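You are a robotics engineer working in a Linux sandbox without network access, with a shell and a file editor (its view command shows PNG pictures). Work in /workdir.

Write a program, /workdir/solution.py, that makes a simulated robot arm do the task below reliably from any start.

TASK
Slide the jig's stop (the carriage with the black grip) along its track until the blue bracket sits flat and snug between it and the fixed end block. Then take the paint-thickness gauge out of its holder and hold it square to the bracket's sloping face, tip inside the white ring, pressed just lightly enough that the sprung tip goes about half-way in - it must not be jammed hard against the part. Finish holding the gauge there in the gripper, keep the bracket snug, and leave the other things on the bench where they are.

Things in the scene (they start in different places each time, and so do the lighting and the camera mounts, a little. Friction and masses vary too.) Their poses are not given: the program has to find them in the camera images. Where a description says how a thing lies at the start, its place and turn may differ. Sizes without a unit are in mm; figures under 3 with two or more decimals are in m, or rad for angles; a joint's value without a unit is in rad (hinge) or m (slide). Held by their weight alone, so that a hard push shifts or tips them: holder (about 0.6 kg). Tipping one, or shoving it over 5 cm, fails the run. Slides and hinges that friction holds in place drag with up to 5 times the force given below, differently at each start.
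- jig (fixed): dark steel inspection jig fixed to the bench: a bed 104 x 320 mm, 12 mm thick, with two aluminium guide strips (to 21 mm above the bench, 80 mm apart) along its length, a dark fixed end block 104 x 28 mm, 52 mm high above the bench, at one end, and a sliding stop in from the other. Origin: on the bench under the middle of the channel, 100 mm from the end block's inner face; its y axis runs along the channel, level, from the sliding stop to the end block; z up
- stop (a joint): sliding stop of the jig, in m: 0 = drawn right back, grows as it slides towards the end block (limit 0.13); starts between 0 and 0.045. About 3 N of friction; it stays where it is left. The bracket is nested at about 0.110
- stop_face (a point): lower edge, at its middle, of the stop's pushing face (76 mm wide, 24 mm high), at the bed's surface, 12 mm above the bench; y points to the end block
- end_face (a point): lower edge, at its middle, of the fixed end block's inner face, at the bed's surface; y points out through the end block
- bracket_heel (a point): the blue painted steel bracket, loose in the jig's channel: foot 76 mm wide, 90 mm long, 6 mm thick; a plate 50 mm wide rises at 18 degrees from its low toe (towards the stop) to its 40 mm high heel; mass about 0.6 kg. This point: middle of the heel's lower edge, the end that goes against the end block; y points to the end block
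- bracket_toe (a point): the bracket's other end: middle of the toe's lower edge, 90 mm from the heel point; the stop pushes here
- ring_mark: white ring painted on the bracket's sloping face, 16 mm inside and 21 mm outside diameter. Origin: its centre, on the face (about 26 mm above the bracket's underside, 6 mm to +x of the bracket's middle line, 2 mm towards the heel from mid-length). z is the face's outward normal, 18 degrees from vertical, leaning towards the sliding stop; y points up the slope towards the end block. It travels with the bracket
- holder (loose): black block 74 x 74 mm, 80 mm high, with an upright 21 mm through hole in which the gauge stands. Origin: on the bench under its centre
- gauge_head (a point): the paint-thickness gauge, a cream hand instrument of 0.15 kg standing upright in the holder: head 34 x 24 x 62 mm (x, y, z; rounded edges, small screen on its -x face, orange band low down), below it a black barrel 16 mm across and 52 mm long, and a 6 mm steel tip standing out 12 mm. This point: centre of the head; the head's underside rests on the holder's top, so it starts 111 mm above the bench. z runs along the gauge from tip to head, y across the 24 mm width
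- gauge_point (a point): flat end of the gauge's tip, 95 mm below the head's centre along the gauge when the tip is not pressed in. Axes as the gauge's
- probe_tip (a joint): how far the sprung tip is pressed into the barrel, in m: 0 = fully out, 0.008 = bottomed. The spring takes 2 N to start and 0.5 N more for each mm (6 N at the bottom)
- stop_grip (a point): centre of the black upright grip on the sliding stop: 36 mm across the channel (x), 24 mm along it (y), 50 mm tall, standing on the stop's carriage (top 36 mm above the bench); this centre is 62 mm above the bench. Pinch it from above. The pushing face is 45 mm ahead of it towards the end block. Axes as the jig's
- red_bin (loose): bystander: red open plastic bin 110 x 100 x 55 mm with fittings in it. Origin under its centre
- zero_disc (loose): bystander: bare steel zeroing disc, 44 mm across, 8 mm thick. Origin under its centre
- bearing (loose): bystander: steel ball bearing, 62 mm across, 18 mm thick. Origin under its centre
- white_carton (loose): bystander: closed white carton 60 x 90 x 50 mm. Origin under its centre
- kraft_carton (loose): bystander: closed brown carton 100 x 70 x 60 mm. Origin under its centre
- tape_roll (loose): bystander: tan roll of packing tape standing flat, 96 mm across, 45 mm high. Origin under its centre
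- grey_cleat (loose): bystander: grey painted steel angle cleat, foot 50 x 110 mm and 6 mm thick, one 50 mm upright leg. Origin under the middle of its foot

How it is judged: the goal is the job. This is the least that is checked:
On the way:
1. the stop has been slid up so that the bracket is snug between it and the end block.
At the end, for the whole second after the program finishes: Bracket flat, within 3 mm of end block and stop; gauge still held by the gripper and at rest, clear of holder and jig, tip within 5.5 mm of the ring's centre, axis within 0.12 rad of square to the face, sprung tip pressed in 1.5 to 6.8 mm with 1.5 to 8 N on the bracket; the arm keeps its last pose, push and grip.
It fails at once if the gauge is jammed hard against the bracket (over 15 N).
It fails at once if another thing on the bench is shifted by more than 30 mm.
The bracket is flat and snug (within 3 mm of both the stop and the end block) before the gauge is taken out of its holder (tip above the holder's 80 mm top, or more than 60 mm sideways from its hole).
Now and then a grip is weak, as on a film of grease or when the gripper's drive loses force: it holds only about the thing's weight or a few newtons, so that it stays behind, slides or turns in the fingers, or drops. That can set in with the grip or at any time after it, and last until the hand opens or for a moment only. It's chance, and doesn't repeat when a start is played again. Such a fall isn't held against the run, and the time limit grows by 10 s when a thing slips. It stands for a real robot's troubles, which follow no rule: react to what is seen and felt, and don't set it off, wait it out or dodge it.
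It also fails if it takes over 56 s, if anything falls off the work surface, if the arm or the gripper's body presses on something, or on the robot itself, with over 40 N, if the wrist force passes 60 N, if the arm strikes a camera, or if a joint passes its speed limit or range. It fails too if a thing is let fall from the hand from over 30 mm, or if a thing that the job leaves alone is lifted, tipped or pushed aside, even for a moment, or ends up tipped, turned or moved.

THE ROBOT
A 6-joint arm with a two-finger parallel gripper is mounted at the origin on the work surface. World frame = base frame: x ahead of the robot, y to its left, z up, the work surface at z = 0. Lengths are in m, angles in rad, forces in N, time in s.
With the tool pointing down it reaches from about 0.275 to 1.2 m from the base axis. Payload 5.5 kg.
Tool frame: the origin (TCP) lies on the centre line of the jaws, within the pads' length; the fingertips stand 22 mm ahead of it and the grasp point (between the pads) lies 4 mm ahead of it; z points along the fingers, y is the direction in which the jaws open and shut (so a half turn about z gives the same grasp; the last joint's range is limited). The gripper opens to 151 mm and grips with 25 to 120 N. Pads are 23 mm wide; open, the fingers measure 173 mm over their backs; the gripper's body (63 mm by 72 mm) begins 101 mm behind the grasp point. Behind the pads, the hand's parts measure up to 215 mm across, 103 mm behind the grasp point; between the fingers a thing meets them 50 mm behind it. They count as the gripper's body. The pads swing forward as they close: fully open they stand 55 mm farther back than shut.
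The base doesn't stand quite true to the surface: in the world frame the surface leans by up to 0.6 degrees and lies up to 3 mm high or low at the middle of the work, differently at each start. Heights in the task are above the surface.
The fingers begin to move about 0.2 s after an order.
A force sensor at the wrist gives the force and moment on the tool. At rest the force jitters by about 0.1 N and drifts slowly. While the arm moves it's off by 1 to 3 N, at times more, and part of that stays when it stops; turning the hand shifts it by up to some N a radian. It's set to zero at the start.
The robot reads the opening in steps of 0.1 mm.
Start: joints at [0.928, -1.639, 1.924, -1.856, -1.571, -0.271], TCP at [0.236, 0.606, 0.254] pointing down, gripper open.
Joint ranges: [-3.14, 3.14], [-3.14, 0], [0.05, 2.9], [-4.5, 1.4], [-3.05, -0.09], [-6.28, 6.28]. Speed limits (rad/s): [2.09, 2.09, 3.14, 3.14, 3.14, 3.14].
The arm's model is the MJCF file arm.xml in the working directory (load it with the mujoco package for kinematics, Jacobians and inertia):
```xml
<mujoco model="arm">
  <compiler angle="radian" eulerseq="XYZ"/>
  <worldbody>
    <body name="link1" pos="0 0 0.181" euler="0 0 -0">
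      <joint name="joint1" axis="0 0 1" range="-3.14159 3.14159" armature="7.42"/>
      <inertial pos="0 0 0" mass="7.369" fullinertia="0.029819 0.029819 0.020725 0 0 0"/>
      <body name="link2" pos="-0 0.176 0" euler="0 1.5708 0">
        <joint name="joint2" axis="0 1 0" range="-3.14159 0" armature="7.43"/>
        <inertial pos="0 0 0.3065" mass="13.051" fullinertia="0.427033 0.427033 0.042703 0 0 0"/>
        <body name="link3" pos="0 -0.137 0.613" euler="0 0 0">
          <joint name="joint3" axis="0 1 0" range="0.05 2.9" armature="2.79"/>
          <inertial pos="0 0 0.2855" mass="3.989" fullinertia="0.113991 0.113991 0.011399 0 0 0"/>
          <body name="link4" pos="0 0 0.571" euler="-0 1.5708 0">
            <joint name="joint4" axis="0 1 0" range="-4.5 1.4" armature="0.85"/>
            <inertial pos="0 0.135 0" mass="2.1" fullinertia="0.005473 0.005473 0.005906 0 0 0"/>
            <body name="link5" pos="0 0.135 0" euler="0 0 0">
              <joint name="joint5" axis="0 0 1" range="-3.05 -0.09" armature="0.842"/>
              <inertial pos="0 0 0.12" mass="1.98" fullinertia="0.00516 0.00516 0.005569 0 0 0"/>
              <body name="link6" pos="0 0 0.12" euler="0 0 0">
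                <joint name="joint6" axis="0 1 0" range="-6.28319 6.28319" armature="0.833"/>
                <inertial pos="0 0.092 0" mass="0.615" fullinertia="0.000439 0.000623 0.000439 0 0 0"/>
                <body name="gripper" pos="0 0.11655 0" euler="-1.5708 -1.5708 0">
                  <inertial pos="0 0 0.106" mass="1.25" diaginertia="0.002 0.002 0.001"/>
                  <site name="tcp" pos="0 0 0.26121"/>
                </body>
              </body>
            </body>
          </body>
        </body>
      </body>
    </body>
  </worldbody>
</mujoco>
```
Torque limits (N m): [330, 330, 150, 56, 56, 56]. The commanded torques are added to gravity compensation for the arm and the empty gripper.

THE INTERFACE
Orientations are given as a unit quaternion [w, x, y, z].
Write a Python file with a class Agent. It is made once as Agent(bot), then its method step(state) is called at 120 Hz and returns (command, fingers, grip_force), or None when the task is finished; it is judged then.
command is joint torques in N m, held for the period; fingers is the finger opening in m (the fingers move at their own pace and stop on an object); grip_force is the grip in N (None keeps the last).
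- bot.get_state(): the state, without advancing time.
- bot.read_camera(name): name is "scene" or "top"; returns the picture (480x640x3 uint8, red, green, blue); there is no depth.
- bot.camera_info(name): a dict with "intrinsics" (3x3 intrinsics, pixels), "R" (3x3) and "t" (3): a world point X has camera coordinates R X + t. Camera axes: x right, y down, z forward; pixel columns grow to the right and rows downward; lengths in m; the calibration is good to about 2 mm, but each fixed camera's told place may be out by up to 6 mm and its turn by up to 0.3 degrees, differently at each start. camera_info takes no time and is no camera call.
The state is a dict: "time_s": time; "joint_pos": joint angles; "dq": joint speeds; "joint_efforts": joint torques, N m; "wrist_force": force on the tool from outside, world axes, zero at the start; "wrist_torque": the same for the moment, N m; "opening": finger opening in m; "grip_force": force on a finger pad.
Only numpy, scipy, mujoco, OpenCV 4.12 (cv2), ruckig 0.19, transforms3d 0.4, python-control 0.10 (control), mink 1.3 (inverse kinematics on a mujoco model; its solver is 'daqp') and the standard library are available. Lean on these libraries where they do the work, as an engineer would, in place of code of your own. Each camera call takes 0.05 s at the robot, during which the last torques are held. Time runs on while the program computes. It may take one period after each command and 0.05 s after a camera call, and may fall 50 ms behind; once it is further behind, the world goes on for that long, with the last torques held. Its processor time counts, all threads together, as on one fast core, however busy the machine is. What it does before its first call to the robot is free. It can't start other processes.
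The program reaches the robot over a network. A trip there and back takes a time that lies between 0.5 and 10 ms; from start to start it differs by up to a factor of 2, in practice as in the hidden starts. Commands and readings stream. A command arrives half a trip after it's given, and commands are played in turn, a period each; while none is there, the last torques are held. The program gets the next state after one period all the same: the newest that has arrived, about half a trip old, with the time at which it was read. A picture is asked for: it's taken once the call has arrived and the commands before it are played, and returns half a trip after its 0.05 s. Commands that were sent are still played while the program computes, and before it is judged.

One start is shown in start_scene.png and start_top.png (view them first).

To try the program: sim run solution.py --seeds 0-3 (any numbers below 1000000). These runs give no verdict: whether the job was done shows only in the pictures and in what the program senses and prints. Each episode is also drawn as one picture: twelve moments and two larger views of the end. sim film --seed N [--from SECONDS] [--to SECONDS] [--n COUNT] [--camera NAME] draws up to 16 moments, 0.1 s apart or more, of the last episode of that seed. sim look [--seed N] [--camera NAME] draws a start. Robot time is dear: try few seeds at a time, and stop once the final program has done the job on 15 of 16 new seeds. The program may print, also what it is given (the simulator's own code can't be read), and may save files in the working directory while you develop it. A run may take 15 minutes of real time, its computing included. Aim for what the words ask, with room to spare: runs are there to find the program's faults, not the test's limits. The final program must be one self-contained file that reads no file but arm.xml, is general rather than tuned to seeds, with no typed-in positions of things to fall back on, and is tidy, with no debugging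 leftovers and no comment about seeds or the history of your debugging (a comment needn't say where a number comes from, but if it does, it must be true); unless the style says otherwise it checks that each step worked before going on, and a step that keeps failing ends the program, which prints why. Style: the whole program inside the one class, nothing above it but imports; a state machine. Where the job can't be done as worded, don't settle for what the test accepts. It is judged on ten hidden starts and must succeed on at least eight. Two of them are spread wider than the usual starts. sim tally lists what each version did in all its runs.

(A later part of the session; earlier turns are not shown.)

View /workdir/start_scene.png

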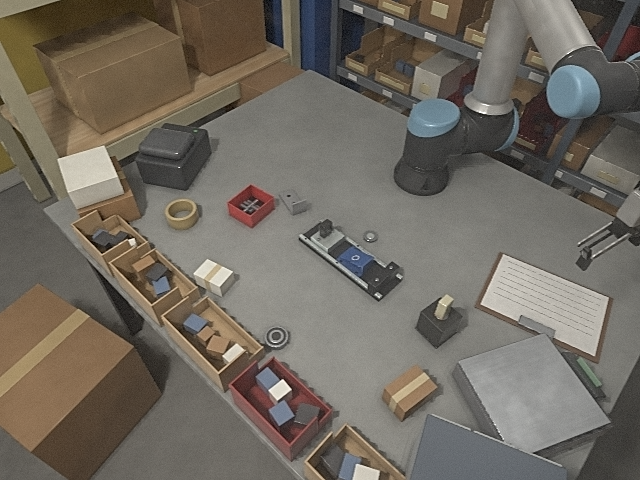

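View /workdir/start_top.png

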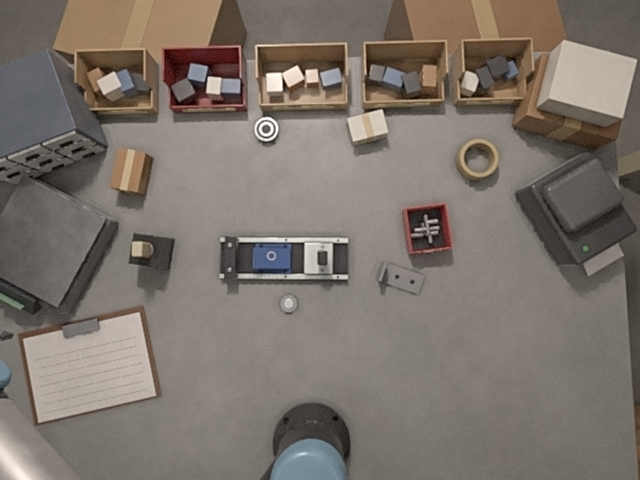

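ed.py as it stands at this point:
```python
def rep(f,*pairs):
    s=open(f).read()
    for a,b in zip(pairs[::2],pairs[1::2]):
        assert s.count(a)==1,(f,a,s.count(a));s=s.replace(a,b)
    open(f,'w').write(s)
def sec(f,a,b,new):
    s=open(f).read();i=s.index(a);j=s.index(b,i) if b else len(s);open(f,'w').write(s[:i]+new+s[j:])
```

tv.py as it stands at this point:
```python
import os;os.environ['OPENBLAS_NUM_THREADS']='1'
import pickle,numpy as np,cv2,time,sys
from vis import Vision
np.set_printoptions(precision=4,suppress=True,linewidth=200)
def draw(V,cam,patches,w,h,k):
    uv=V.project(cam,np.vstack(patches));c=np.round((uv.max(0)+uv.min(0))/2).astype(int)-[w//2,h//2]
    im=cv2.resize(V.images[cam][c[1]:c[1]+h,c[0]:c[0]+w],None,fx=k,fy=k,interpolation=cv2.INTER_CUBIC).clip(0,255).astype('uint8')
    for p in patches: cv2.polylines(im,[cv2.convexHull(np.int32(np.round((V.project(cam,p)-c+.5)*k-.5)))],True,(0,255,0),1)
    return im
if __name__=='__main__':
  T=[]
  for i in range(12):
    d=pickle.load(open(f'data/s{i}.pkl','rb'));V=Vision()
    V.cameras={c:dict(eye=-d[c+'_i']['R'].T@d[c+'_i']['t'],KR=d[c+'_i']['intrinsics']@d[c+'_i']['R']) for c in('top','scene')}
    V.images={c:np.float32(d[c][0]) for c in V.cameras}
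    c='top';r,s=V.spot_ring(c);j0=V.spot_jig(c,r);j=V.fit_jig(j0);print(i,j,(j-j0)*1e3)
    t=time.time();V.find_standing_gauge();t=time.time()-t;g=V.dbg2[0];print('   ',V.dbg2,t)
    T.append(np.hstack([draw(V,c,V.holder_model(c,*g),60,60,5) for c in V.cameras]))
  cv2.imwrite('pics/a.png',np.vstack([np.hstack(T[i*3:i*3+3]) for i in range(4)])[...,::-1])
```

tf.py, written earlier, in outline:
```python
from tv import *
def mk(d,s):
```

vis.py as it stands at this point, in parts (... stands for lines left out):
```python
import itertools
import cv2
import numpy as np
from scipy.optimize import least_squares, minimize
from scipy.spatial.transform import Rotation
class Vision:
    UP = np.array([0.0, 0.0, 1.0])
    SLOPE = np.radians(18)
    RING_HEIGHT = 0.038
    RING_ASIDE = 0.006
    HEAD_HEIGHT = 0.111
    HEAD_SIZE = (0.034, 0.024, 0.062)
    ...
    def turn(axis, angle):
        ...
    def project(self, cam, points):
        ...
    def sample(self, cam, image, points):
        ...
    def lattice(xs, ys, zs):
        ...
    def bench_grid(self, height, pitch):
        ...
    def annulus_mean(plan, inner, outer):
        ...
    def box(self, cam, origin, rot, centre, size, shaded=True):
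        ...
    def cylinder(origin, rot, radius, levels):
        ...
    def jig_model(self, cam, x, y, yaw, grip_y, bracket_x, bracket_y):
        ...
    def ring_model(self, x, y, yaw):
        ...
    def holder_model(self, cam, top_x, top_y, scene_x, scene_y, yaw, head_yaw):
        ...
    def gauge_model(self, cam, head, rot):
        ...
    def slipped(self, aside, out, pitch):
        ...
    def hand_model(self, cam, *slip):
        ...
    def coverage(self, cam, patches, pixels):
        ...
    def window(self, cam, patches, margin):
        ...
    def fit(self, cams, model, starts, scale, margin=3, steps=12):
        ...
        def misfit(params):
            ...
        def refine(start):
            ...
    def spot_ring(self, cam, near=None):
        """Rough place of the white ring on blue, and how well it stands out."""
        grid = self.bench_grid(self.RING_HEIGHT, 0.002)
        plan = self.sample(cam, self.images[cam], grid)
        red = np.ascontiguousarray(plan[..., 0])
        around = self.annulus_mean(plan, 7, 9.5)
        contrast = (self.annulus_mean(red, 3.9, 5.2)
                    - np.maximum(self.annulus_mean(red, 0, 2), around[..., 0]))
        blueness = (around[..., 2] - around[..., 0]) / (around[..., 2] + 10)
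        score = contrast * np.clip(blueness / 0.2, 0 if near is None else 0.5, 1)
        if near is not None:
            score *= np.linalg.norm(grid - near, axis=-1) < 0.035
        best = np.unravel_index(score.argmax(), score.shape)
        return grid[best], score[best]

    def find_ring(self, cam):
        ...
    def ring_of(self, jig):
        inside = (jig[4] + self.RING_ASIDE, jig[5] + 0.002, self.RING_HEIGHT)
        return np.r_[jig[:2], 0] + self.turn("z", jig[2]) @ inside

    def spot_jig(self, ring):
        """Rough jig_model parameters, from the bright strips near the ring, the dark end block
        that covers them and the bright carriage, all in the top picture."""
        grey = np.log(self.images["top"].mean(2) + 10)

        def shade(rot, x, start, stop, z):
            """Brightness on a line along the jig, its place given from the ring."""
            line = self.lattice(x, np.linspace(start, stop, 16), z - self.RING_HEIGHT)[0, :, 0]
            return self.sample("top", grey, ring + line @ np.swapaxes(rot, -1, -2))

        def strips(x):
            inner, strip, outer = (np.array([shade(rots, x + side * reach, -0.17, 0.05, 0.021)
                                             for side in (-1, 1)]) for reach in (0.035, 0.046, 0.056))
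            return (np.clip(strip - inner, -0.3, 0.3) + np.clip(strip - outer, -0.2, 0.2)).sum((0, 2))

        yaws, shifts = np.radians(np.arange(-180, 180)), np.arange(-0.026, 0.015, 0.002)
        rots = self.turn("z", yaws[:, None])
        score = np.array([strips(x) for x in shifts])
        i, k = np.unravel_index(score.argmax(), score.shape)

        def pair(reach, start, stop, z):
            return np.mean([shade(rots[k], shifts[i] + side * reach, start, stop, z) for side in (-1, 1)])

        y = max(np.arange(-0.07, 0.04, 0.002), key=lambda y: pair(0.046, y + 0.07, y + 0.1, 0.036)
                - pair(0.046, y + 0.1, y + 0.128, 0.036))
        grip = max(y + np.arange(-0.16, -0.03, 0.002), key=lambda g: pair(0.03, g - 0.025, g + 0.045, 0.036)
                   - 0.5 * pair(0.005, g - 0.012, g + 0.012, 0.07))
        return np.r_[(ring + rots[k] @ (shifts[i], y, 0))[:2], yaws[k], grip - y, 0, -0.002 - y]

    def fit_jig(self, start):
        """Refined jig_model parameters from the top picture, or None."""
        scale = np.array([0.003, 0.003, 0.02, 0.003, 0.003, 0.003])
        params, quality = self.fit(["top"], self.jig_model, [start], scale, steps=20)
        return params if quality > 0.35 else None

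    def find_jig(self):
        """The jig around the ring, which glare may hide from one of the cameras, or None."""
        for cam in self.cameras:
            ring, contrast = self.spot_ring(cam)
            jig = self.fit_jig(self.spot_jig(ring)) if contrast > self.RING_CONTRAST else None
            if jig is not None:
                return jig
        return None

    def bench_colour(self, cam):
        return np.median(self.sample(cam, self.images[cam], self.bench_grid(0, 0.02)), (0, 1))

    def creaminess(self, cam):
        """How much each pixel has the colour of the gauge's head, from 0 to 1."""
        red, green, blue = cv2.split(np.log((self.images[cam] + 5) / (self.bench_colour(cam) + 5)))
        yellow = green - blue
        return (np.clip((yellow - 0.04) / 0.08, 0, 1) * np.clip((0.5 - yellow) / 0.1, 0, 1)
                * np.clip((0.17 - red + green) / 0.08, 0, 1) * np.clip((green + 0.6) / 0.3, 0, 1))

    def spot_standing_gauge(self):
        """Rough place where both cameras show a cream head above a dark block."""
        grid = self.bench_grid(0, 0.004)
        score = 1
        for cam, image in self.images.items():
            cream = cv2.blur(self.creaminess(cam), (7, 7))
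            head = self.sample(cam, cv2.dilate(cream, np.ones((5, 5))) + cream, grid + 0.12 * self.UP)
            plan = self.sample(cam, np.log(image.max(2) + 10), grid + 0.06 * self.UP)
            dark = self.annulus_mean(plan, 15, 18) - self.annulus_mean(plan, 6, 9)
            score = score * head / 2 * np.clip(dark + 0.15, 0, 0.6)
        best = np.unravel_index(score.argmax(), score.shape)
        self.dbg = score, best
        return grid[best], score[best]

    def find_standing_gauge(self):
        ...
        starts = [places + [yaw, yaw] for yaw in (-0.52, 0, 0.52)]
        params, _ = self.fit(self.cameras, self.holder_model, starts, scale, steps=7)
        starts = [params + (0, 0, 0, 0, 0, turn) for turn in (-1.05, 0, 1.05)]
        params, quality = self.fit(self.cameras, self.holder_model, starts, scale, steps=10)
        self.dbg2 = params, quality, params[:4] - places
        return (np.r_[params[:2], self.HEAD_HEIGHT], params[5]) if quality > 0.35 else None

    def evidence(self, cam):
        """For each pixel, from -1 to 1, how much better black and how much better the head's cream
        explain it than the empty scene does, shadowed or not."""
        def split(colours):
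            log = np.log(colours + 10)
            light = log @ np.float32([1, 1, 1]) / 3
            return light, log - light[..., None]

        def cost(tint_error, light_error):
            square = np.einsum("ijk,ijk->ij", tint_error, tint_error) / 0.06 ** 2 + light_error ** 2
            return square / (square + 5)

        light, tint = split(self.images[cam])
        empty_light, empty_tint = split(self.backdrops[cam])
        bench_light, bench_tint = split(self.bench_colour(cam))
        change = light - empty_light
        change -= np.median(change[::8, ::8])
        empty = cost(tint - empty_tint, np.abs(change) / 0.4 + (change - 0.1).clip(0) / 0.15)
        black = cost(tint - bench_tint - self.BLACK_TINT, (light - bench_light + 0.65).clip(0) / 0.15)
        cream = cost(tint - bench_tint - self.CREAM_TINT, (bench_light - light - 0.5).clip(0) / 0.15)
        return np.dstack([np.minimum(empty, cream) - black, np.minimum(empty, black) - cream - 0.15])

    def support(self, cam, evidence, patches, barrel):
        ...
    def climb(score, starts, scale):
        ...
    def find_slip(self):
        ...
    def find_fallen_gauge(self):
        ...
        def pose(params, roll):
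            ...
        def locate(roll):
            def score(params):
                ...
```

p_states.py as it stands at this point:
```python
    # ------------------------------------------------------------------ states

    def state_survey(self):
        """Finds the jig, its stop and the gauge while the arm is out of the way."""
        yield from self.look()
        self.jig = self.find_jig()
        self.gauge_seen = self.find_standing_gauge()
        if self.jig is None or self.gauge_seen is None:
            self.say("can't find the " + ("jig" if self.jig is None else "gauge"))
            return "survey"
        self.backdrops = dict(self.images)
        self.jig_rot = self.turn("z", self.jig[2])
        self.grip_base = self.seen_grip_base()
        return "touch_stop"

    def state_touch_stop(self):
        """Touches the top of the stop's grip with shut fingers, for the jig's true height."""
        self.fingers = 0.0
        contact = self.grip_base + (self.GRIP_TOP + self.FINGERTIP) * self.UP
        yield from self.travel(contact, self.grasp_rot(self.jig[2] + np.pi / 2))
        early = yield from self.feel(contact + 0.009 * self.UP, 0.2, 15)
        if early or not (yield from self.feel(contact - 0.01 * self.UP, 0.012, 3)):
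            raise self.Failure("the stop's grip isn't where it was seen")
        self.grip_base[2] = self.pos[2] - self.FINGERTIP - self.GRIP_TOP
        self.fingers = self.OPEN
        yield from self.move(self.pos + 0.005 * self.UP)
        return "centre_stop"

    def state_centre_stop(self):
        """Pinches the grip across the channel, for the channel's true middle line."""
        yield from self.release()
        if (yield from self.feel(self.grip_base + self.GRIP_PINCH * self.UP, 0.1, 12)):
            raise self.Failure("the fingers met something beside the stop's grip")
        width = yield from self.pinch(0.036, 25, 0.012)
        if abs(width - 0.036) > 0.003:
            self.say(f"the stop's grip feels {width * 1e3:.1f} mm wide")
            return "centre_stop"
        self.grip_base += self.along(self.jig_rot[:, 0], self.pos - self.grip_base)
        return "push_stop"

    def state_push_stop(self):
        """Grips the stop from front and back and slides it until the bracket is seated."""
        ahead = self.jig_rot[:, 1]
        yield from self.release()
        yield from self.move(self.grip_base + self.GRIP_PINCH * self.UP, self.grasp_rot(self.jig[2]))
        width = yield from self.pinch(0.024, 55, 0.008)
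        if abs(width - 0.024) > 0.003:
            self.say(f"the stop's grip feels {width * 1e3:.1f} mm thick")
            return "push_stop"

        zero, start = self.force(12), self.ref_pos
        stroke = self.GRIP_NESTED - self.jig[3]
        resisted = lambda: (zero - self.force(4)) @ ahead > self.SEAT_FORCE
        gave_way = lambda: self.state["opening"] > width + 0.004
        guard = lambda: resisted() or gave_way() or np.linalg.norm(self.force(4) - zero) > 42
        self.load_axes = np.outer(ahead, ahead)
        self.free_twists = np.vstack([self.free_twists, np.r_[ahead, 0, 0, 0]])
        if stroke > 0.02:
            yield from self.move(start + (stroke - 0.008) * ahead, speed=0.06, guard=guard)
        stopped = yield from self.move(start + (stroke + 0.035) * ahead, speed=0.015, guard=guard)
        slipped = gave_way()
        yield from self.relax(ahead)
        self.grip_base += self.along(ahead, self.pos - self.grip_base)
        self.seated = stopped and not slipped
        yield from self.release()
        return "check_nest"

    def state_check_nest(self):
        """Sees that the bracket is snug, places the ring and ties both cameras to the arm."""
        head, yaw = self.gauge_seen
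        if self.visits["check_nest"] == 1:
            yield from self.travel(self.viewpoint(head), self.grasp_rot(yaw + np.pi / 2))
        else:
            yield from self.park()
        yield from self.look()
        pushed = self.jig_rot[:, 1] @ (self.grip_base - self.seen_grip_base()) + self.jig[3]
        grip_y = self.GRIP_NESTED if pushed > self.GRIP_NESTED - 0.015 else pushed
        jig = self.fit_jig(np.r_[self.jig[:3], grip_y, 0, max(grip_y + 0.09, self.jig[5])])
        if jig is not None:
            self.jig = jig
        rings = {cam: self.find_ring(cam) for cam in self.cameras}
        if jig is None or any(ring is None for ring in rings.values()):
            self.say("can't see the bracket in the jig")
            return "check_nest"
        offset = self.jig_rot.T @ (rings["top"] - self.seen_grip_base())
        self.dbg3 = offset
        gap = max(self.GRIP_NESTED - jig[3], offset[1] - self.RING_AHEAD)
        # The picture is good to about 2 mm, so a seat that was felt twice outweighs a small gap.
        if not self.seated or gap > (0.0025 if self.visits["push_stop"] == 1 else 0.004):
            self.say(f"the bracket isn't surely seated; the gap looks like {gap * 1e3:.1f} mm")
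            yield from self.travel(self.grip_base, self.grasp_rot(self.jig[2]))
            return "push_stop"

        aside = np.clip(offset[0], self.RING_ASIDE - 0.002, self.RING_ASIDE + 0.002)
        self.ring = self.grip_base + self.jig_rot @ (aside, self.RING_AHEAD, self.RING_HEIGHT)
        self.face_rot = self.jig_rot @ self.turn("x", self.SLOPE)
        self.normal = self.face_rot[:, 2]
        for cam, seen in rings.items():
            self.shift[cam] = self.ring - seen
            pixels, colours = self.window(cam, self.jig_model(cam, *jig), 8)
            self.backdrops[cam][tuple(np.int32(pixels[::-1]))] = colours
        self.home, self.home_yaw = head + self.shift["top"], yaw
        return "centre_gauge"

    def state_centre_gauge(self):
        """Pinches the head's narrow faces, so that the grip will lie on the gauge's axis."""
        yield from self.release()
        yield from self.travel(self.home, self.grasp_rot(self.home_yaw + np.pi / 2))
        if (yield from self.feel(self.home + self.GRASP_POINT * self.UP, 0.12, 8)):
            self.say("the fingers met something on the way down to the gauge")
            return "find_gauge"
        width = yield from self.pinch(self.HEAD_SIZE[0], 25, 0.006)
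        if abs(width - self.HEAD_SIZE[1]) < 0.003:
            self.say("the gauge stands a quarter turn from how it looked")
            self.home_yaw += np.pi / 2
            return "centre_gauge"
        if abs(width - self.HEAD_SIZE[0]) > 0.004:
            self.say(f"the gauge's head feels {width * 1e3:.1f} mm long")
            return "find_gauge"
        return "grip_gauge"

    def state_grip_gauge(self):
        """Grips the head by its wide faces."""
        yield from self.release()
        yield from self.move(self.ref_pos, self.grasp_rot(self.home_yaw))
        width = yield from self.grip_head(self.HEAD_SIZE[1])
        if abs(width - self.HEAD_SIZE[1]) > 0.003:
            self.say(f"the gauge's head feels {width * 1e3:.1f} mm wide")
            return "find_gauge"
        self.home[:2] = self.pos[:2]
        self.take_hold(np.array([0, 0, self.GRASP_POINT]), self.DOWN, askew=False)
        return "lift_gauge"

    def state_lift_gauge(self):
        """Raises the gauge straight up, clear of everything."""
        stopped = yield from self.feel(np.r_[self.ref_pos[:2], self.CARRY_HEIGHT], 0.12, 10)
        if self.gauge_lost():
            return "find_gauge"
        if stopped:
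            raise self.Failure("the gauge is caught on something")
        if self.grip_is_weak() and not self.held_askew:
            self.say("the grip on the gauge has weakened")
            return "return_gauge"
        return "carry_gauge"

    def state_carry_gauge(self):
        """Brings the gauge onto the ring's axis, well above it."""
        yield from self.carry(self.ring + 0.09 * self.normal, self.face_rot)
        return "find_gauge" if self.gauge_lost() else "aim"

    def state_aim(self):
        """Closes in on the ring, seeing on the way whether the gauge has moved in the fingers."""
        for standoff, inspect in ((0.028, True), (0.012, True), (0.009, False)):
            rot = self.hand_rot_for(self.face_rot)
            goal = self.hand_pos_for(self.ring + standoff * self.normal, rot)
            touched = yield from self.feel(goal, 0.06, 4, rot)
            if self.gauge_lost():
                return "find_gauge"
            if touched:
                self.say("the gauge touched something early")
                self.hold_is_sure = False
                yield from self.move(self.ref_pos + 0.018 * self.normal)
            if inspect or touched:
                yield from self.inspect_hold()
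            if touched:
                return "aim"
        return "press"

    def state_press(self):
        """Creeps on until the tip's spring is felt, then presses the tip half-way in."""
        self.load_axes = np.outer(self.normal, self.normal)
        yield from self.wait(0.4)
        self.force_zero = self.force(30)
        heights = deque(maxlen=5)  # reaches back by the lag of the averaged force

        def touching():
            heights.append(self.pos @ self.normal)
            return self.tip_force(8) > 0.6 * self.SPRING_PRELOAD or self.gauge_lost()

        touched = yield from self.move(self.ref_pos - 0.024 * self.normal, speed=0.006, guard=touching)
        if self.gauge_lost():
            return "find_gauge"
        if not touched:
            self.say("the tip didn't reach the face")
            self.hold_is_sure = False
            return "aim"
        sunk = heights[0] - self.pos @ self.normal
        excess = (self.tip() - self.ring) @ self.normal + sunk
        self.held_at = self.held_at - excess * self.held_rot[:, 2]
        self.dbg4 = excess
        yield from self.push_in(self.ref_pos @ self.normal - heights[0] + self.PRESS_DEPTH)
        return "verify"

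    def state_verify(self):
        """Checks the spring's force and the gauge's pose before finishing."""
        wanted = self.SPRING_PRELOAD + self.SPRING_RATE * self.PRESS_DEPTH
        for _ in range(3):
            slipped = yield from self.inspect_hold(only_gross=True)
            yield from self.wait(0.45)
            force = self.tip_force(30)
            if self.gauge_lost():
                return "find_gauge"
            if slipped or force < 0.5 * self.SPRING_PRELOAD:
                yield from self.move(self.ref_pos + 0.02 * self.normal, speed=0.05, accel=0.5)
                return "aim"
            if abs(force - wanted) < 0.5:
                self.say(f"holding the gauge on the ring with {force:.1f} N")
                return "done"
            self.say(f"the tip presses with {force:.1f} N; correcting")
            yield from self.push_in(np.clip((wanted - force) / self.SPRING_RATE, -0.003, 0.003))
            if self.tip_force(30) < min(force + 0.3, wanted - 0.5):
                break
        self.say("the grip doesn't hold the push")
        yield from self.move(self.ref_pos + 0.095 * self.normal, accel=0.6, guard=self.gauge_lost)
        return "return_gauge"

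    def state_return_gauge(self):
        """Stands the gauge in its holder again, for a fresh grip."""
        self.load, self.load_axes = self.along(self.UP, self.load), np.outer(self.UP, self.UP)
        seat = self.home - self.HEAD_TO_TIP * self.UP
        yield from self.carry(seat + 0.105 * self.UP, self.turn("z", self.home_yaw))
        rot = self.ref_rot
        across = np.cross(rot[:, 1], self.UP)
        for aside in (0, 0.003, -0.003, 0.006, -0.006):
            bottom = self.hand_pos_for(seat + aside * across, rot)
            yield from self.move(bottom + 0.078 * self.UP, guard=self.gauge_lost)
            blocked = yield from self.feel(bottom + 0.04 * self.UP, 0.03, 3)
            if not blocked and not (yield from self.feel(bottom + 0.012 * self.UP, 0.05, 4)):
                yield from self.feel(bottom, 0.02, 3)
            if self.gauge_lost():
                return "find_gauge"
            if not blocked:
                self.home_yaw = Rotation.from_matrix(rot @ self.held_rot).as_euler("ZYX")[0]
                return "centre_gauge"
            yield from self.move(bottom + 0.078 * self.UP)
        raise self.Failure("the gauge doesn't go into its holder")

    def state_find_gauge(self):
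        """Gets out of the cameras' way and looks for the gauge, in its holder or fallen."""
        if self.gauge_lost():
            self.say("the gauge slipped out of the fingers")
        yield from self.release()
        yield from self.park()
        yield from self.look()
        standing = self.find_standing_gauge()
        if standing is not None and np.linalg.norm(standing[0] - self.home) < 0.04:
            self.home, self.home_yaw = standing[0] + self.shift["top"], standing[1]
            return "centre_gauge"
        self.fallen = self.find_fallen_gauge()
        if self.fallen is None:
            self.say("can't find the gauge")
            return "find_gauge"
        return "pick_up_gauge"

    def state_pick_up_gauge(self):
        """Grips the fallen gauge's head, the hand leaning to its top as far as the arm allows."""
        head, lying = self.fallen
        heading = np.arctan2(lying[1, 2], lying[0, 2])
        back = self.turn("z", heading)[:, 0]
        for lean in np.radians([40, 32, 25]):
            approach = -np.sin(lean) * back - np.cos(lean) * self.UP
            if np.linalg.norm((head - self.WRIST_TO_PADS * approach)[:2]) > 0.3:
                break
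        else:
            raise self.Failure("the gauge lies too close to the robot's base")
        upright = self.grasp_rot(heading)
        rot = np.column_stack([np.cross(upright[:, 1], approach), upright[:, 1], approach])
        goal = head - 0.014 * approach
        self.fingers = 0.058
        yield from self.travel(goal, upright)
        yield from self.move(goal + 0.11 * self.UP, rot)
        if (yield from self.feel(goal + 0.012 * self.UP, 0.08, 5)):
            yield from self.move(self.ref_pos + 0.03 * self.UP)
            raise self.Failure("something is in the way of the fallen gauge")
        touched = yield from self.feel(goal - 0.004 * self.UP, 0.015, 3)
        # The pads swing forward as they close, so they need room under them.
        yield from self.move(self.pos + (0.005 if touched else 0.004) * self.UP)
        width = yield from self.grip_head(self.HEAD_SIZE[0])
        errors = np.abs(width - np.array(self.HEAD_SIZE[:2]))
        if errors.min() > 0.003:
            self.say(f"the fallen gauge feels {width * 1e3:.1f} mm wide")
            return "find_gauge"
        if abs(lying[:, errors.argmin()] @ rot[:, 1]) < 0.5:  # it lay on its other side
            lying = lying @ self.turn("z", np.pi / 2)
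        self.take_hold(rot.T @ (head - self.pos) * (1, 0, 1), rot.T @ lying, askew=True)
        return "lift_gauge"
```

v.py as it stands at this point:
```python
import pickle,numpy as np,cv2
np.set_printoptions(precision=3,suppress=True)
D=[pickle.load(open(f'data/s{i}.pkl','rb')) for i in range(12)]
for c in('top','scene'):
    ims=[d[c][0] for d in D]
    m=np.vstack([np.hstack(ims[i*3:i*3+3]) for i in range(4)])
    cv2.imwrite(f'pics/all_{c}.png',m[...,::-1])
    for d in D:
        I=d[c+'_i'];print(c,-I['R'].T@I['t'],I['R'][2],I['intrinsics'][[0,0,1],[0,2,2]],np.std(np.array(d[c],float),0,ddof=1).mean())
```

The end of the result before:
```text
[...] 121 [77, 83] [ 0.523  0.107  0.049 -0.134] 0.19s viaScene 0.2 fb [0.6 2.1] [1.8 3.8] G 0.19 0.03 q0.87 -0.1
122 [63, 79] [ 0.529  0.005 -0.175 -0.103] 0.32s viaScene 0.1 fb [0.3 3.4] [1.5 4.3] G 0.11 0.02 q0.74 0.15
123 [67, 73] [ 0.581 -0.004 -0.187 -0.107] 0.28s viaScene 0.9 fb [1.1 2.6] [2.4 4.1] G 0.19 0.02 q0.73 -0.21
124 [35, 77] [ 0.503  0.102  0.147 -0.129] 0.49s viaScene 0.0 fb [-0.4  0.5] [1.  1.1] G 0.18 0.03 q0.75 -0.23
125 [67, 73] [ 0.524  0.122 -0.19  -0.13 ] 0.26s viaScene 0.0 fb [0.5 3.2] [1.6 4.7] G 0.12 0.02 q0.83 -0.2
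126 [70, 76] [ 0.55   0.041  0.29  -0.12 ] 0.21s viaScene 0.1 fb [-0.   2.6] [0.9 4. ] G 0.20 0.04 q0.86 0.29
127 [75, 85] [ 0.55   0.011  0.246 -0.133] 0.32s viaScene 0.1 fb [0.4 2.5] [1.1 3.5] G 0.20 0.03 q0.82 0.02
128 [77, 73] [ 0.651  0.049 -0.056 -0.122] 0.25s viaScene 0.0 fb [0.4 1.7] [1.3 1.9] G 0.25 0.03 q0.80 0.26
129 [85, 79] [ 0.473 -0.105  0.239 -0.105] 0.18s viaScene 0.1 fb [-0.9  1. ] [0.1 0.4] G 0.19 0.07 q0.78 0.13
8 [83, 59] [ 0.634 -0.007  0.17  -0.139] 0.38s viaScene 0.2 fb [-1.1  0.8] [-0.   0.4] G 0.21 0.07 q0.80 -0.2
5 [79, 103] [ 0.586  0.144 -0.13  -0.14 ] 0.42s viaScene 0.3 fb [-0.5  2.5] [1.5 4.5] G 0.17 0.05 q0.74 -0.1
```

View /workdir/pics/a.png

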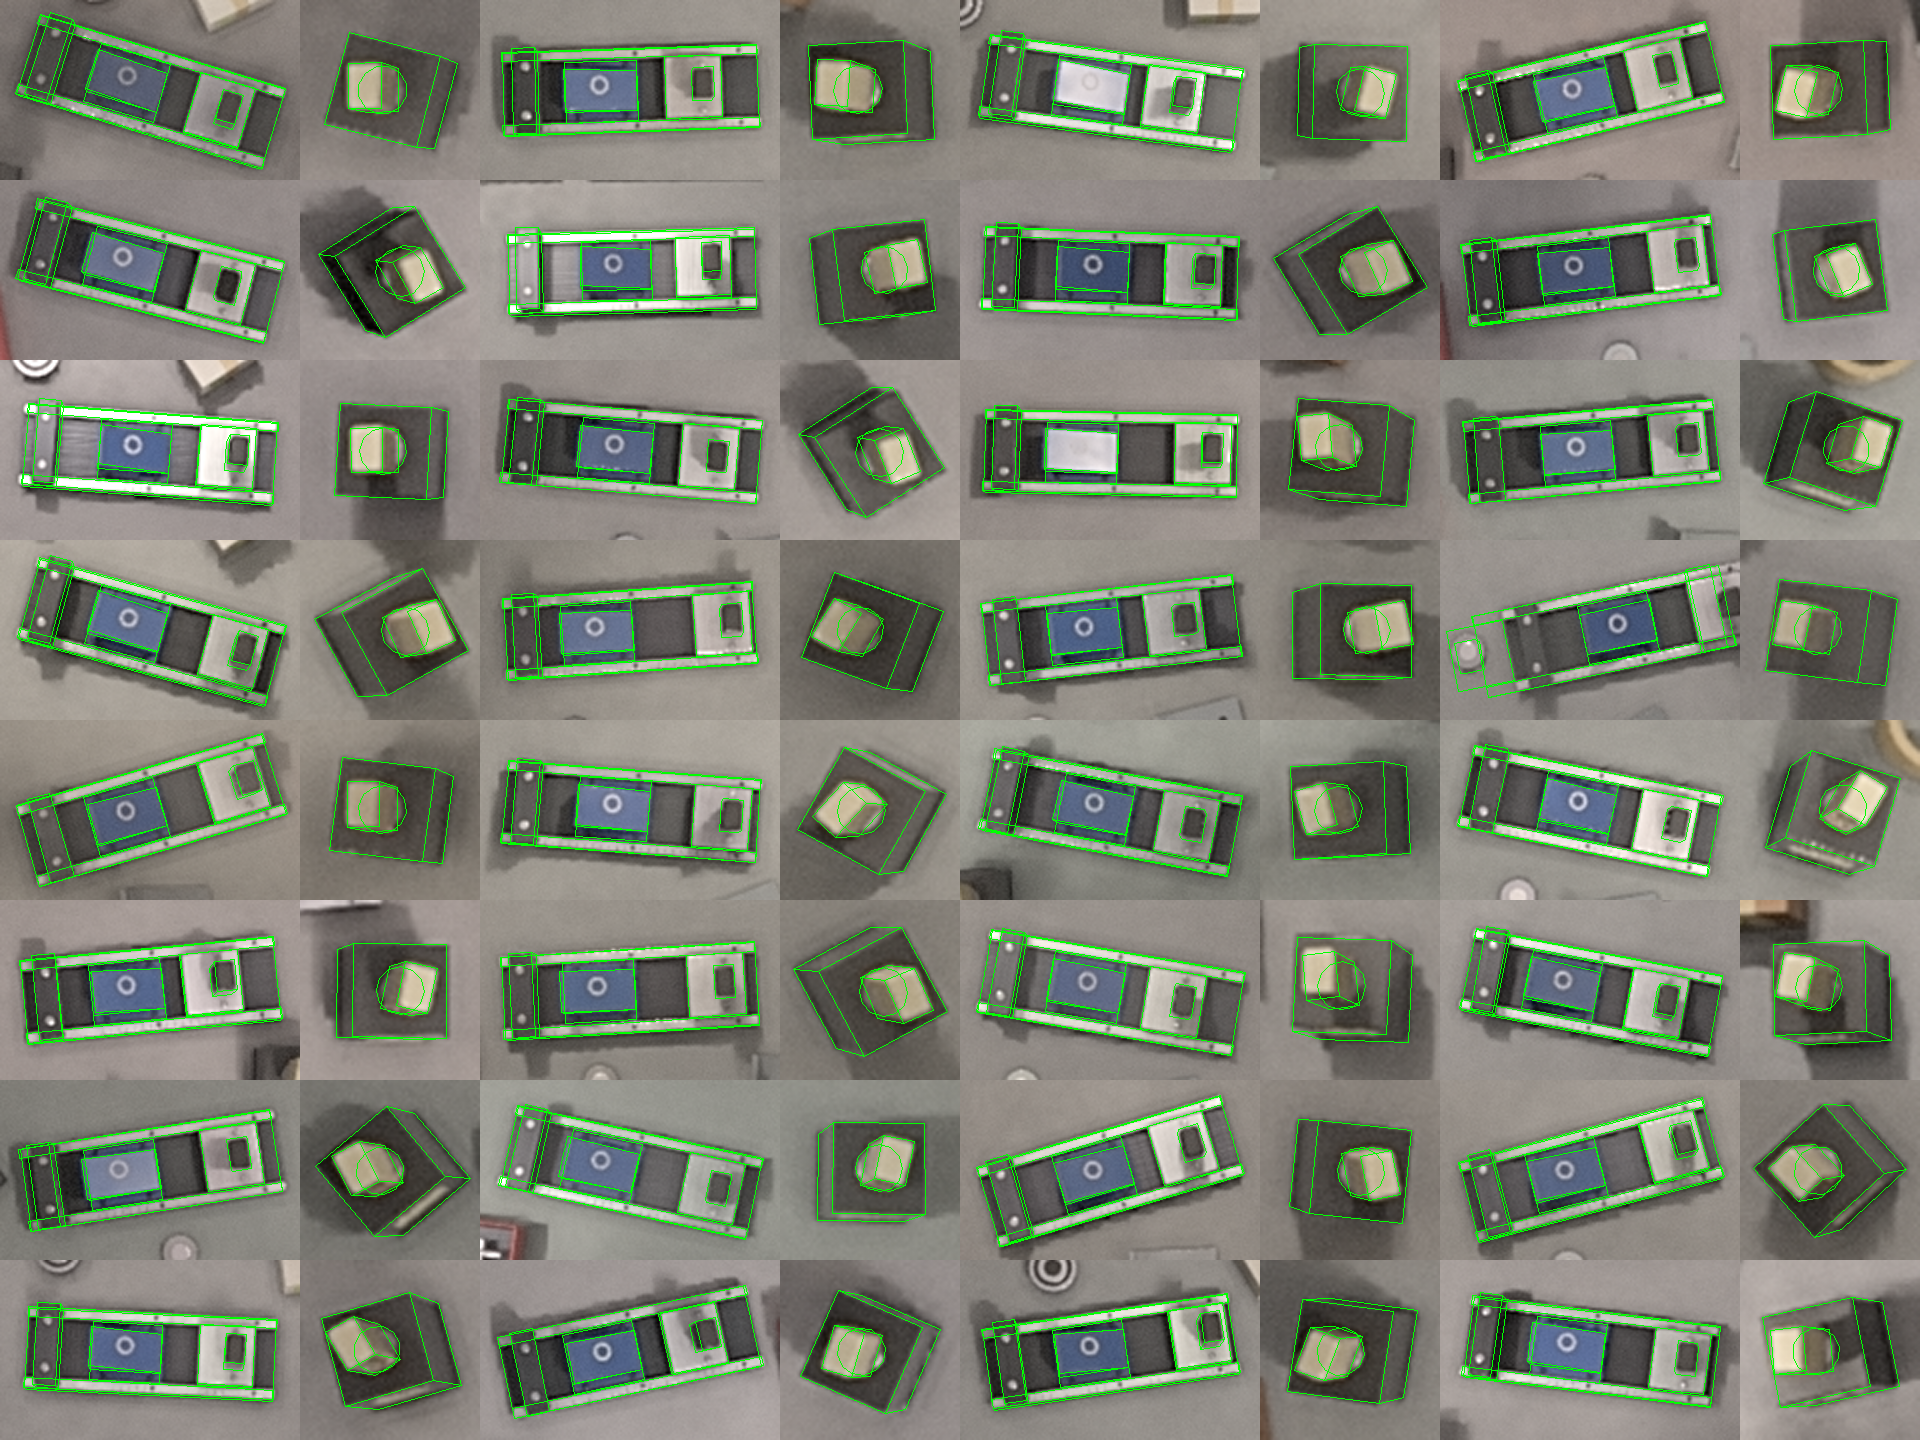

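```bash
cd /workdir; python - <<'E'
from ed import *
sec('vis.py','        i, k = np.unravel_index(score.argmax(), score.shape)\n\n        def pair','    def bench_colour','''        i, k = np.unravel_index(score.argmax(), score.shape)

        def lay_out(x, yaw):
            rot = self.turn("z", yaw)

            def pair(reach, start, stop, z):
                return np.mean([shade(rot, x + side * reach, start, stop, z) for side in (-1, 1)])

            def ends(y):
                return (pair(0.046, y + 0.07, y + 0.1, 0.036) - pair(0.046, y + 0.1, y + 0.128, 0.036)
                        + pair(0.046, y - 0.175, y - 0.16, 0.021) - pair(0.046, y - 0.19, y - 0.175, 0.021))

            def carriage(y):
                return pair(0.03, y - 0.025, y + 0.045, 0.036) - 0.5 * pair(0.005, y - 0.012, y + 0.012, 0.07)

            y = max(np.arange(-0.07, 0.04, 0.003), key=ends)
            grip = max(y + np.arange(-0.16, -0.03, 0.003), key=carriage)
            return np.r_[(ring + rot @ (x, y, 0))[:2], yaw, grip - y, 0, -0.002 - y]

        return [lay_out(shifts[i], yaws[k]), lay_out(-shifts[i], yaws[k] + np.pi)]

    def fit_jig(self, starts):
        """The best refined jig_model parameters from the top picture, or None."""
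        scale = np.array([0.003, 0.003, 0.02, 0.003, 0.003, 0.003])
        params, quality = self.fit(["top"], self.jig_model, starts, scale, steps=16)
        self.dbg7 = quality
        return params if quality > 0.4 else None

    def find_jig(self):
        """The jig around the ring, which glare may hide from one of the cameras, or None."""
        for ring, contrast in sorted(map(self.spot_ring, self.cameras), key=lambda spot: -spot[1]):
            jig = self.fit_jig(self.spot_jig(ring)) if contrast > self.RING_CONTRAST else None
            if jig is not None:
                return jig
        return None

''')
rep('vis.py','''Rough jig_model parameters, from the bright strips near the ring, the dark end block
        that covers them and the bright carriage, all in the top picture.''','''Rough jig_model parameters for either way round, from the top picture's bright strips
        near the ring, the dark end block that covers them and the bright carriage.''',
'''        inside = (jig[4] + self.RING_ASIDE, jig[5] + 0.002,''','''        """Where the ring is if the bracket lies against the stop."""
        inside = (jig[4] + self.RING_ASIDE, jig[3] + self.RING_AHEAD,''',
'''    def spot_standing_gauge(self):
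        """Rough place where both cameras show a cream head above a dark block."""''','''    def spot_standing_gauge(self):
        """Places where both cameras show something cream above something dark, likeliest first."""''')
sec('vis.py','        best = np.unravel_index(score.argmax(), score.shape)\n        self.dbg = score','    def evidence','''        peaks = (score == cv2.dilate(score, np.ones((25, 25)))) & (score > 0.02)
        self.dbg = np.sort(score[peaks])[::-1]
        return grid[peaks][np.argsort(-score[peaks])]

    def fit_holder(self, rough):
        """The holder_model parameters near a place, and the quality of their fit."""
        span = np.arange(-0.036, 0.037, 0.002)
        near = rough + self.lattice(span, span, self.HEAD_HEIGHT + 0.004)[:, :, 0]
        places = []
        for cam in ("top", "scene"):
            weight = self.sample(cam, self.creaminess(cam), near) ** 2 + 1e-6
            places += list(np.average(near.reshape(-1, 3), 0, weight.ravel())[:2])
        scale = np.array([0.003] * 4 + [0.15] * 2)
        starts = [places + [yaw, yaw] for yaw in (-0.52, 0, 0.52)]
        params, _ = self.fit(self.cameras, self.holder_model, starts, scale, steps=7)
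        starts = [params + (0, 0, 0, 0, 0, turn) for turn in (-1.05, 0, 1.05)]
        return self.fit(self.cameras, self.holder_model, starts, scale, steps=10)

    def find_standing_gauge(self, near=None):
        """Centre and yaw of the head of the gauge in its holder, or None."""
        places = [place for place in self.spot_standing_gauge()
                  if near is None or np.linalg.norm((place - near)[:2]) < 0.04]
        found, best = None, 0.55
        for place in places[:5]:
            params, quality = self.fit_holder(place)
            if quality > best:
                found, best = (np.r_[params[:2], self.HEAD_HEIGHT], params[5]), quality
            if quality > 0.7:
                break
        return found

''')
rep('p_states.py','''self.find_standing_gauge()
        if standing is not None and np.linalg.norm(standing[0] - self.home) < 0.04:''','''self.find_standing_gauge(self.home)
        if standing is not None:''',
'''        grip_y = self.GRIP_NESTED if pushed > self.GRIP_NESTED - 0.015 else pushed
        jig = self.fit_jig(np.r_[self.jig[:3], grip_y, 0, max(grip_y + 0.09, self.jig[5])])
''','''        jig = self.fit_jig([np.r_[self.jig[:3], grip_y, 0, max(grip_y + 0.09, self.jig[5])]
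                            for grip_y in (self.GRIP_NESTED, pushed)])
''','speed=0.06, guard=guard','speed=0.045, guard=guard')
E
cat > tv4.py <<'E'
from tv import *
from multiprocessing import Pool
np.set_printoptions(precision=3)
def f(i):
    d=pickle.load(open(f'data/s{i}.pkl','rb'));V=Vision();V.RING_CONTRAST=15
    V.cameras={c:dict(eye=-d[c+'_i']['R'].T@d[c+'_i']['t'],KR=d[c+'_i']['intrinsics']@d[c+'_i']['R']) for c in('top','scene')}
    V.images={c:np.float32(d[c][0]) for c in V.cameras}
    j=V.find_jig();P=V.spot_standing_gauge()
    return f"{i} {j[:4]} q{V.dbg7:.2f} | "+' '.join('(%.2f %.2f s%.2f q%.2f)'%(*p[:2],s,V.fit_holder(p)[1]) for p,s in zip(P[:4],V.dbg))
if __name__=='__main__':
    print('\n'.join(Pool(4).map(f,list(range(12))+list(range(100,130)))))
    from tf import mk
    for n in 'drop6 drop7 run6 run7 run8 run9'.split():
        d=pickle.load(open(f'data/{n}.pkl','rb'));V=mk(d,[s for s in d['shots'] if s['name']=='find_gauge'][0]);print(n,'empty holder ->',V.find_standing_gauge(V.home))
E
python tv4.py
```

```text
0 [ 0.563 -0.09  -0.293 -0.12 ] q0.80 | (0.51 -0.38 s0.13 q0.84) (0.80 -0.06 s0.03 q0.40) (0.71 -0.40 s0.02 q0.33)
1 [ 0.481  0.044  0.272 -0.119] q0.77 | (0.36 0.30 s0.21 q0.81) (0.80 -0.03 s0.04 q0.40) (0.68 -0.36 s0.02 q0.18)
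2 [ 0.666 -0.031 -0.248 -0.131] q0.80 | (0.51 -0.26 s0.21 q0.85) (0.66 -0.36 s0.03 q0.31) (0.85 -0.10 s0.03 q0.36)
3 [ 0.524  0.074  0.05  -0.11 ] q0.71 | (0.49 -0.35 s0.32 q0.86) (0.80 -0.06 s0.03 q0.36)
4 [ 0.623  0.094 -0.254 -0.105] q0.81 | (0.45 0.30 s0.19 q0.81) (0.62 -0.40 s0.05 q0.22) (0.81 -0.04 s0.02 q0.41)
5 [ 0.586  0.144 -0.131 -0.14 ] q0.76 | (0.45 0.37 s0.17 q0.74) (0.84 -0.09 s0.05 q0.28) (0.68 -0.40 s0.02 q0.25)
6 [ 0.608 -0.057 -0.072 -0.115] q0.83 | (0.55 0.38 s0.16 q0.76) (0.80 -0.04 s0.04 q0.37) (0.63 -0.40 s0.02 q0.23)
7 [ 0.557 -0.036 -0.161 -0.108] q0.73 | (0.44 0.42 s0.20 q0.74) (0.85 -0.15 s0.06 q0.41) (0.63 -0.35 s0.04 q0.44)
8 [ 0.634 -0.007  0.171 -0.139] q0.80 | (0.37 0.32 s0.21 q0.80) (0.80 -0.18 s0.07 q0.38) (0.67 -0.39 s0.03 q0.25)
9 [ 0.66   0.069  0.165 -0.141] q0.82 | (0.55 -0.41 s0.15 q0.73) (0.84 -0.10 s0.06 q0.36) (0.72 -0.39 s0.04 q0.26)
10 [ 0.671  0.01  -0.21  -0.126] q0.81 | (0.43 -0.22 s0.28 q0.86) (0.84 -0.10 s0.05 q0.31) (0.69 -0.40 s0.03 q0.22)
11 [ 0.59  -0.029 -0.283 -0.102] q0.80 | (0.36 -0.41 s0.24 q0.74) (0.64 -0.38 s0.03 q0.22)
100 [ 0.624  0.035 -0.273 -0.114] q0.83 | (0.50 0.24 s0.22 q0.83) (0.81 -0.02 s0.05 q0.36) (0.69 -0.37 s0.03 q0.17)
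101 [ 0.535  0.045  0.056 -0.103] q0.76 | (0.52 0.37 s0.25 q0.77) (0.81 -0.06 s0.09 q0.48) (0.70 -0.42 s0.04 q0.21)
102 [ 0.663 -0.012 -0.121 -0.102] q0.82 | (0.45 -0.24 s0.12 q0.74) (0.66 -0.35 s0.02 q0.24)
103 [ 0.506  0.113  0.224 -0.112] q0.83 | (0.40 0.30 s0.27 q0.80) (0.80 -0.07 s0.06 q0.49) (0.68 0.41 s0.03 q0.74) (0.70 -0.44 s0.03 q0.22)
104 [ 0.582  0.118 -0.219 -0.117] q0.80 | (0.40 -0.28 s0.15 q0.77) (0.80 -0.08 s0.06 q0.41) (0.64 -0.39 s0.05 q0.25)
105 [ 0.702  0.064 -0.002 -0.118] q0.67 | (0.51 -0.37 s0.20 q0.85) (0.69 -0.39 s0.02 q0.39)
106 [ 0.588 -0.016 -0.024 -0.127] q0.83 | (0.48 -0.41 s0.34 q0.84) (0.69 -0.41 s0.04 q0.32) (0.85 -0.11 s0.03 q0.15) (0.80 -0.02 s0.02 q0.35)
107 [ 0.525  0.092  0.143 -0.136] q0.69 | (0.45 -0.21 s0.30 q0.83) (0.80 -0.08 s0.06 q0.44) (0.69 -0.40 s0.03 q0.22) (0.85 -0.58 s0.02 q0.25)
108 [ 0.654 -0.028 -0.092 -0.125] q0.72 | (0.45 0.23 s0.26 q0.81) (0.85 -0.10 s0.04 q0.25) (0.68 -0.39 s0.03 q0.32)
109 [ 0.479  0.081 -0.101 -0.122] q0.71 | (0.37 -0.26 s0.07 q0.77) (0.80 -0.03 s0.04 q0.46) (0.64 -0.40 s0.02 q0.25)
110 [ 0.578  0.069  0.003 -0.142] q0.81 | (0.56 0.33 s0.23 q0.82) (0.80 -0.07 s0.04 q0.30) (0.71 -0.36 s0.02 q0.41) (0.80 -0.56 s0.02 q0.45)
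111 [ 0.518  0.027  0.091 -0.136] q0.72 | (0.53 -0.38 s0.21 q0.74) (0.67 -0.39 s0.03 q0.19)
112 [ 0.622  0.015 -0.287 -0.129] q0.71 | (0.50 -0.38 s0.22 q0.83) (0.81 -0.06 s0.03 q0.41) (0.66 -0.36 s0.02 q0.45)
113 [ 0.551  0.058  0.065 -0.143] q0.82 | (0.52 0.33 s0.19 q0.84) (0.82 -0.05 s0.05 q0.48) (0.63 -0.37 s0.05 q0.35)
114 [ 0.492 -0.028  0.125 -0.103] q0.62 | (0.50 -0.42 s0.21 q0.83)
115 [ 0.5   -0.075  0.195 -0.134] q0.73 | (0.51 0.35 s0.12 q0.80) (0.69 -0.37 s0.03 q0.40)
116 [ 0.515 -0.057  0.27  -0.131] q0.83 | (0.50 0.25 s0.15 q0.82) (0.80 -0.01 s0.04 q0.41) (0.70 -0.40 s0.03 q0.15)
117 [ 0.531  0.043 -0.086 -0.138] q0.69 | (0.45 0.30 s0.08 q0.75) (0.61 -0.32 s0.04 q0.45) (0.80 -0.03 s0.02 q0.30)
118 [ 0.58   0.155 -0.169 -0.124] q0.68 | (0.46 0.30 s0.15 q0.81) (0.85 -0.10 s0.03 q0.37) (0.70 -0.37 s0.03 q0.31)
119 [ 0.517 -0.056 -0.214 -0.12 ] q0.84 | (0.56 -0.33 s0.14 q0.80) (0.80 -0.02 s0.06 q0.40) (0.66 -0.41 s0.03 q0.18)
120 [ 0.581 -0.068  0.092 -0.1  ] q0.80 | (0.47 -0.25 s0.17 q0.78) (0.84 -0.15 s0.05 q0.38) (0.66 -0.40 s0.04 q0.24)
121 [ 0.523  0.107  0.049 -0.134] q0.73 | (0.37 -0.40 s0.19 q0.87) (0.82 -0.10 s0.03 q0.35) (0.68 -0.36 s0.03 q0.37)
122 [ 0.529  0.004 -0.175 -0.102] q0.71 | (0.57 0.28 s0.11 q0.74) (0.65 -0.35 s0.02 q0.40) (0.77 -0.60 s0.02 q0.52) (0.80 -0.05 s0.02 q0.38)
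123 [ 0.581 -0.004 -0.186 -0.107] q0.72 | (0.58 0.34 s0.19 q0.73) (0.64 -0.34 s0.02 q0.49)
124 [ 0.503  0.1    0.147 -0.128] q0.66 | (0.50 0.34 s0.18 q0.75) (0.81 -0.02 s0.03 q0.32) (0.81 -0.56 s0.03 q0.43) (0.72 -0.40 s0.03 q0.23)
125 [ 0.524  0.122 -0.191 -0.129] q0.69 | (0.55 -0.27 s0.12 q0.83) (0.68 -0.41 s0.02 q0.26)
126 [ 0.55   0.041  0.29  -0.121] q0.70 | (0.38 -0.33 s0.20 q0.86) (0.66 -0.38 s0.04 q0.41) (0.81 0.00 s0.02 q0.45)
127 [ 0.55   0.011  0.247 -0.133] q0.70 | (0.36 0.32 s0.20 q0.82) (0.68 -0.38 s0.03 q0.49)
128 [ 0.651  0.049 -0.056 -0.122] q0.86 | (0.53 0.38 s0.25 q0.80) (0.72 -0.43 s0.03 q0.21)
129 [ 0.473 -0.105  0.239 -0.105] q0.75 | (0.42 0.26 s0.19 q0.78) (0.80 -0.06 s0.07 q0.37) (0.68 -0.41 s0.06 q0.21)
drop6 empty holder -> None
drop7 empty holder -> None
run6 empty holder -> None
run7 empty holder -> None
run8 empty holder -> None
run9 empty holder -> None
```

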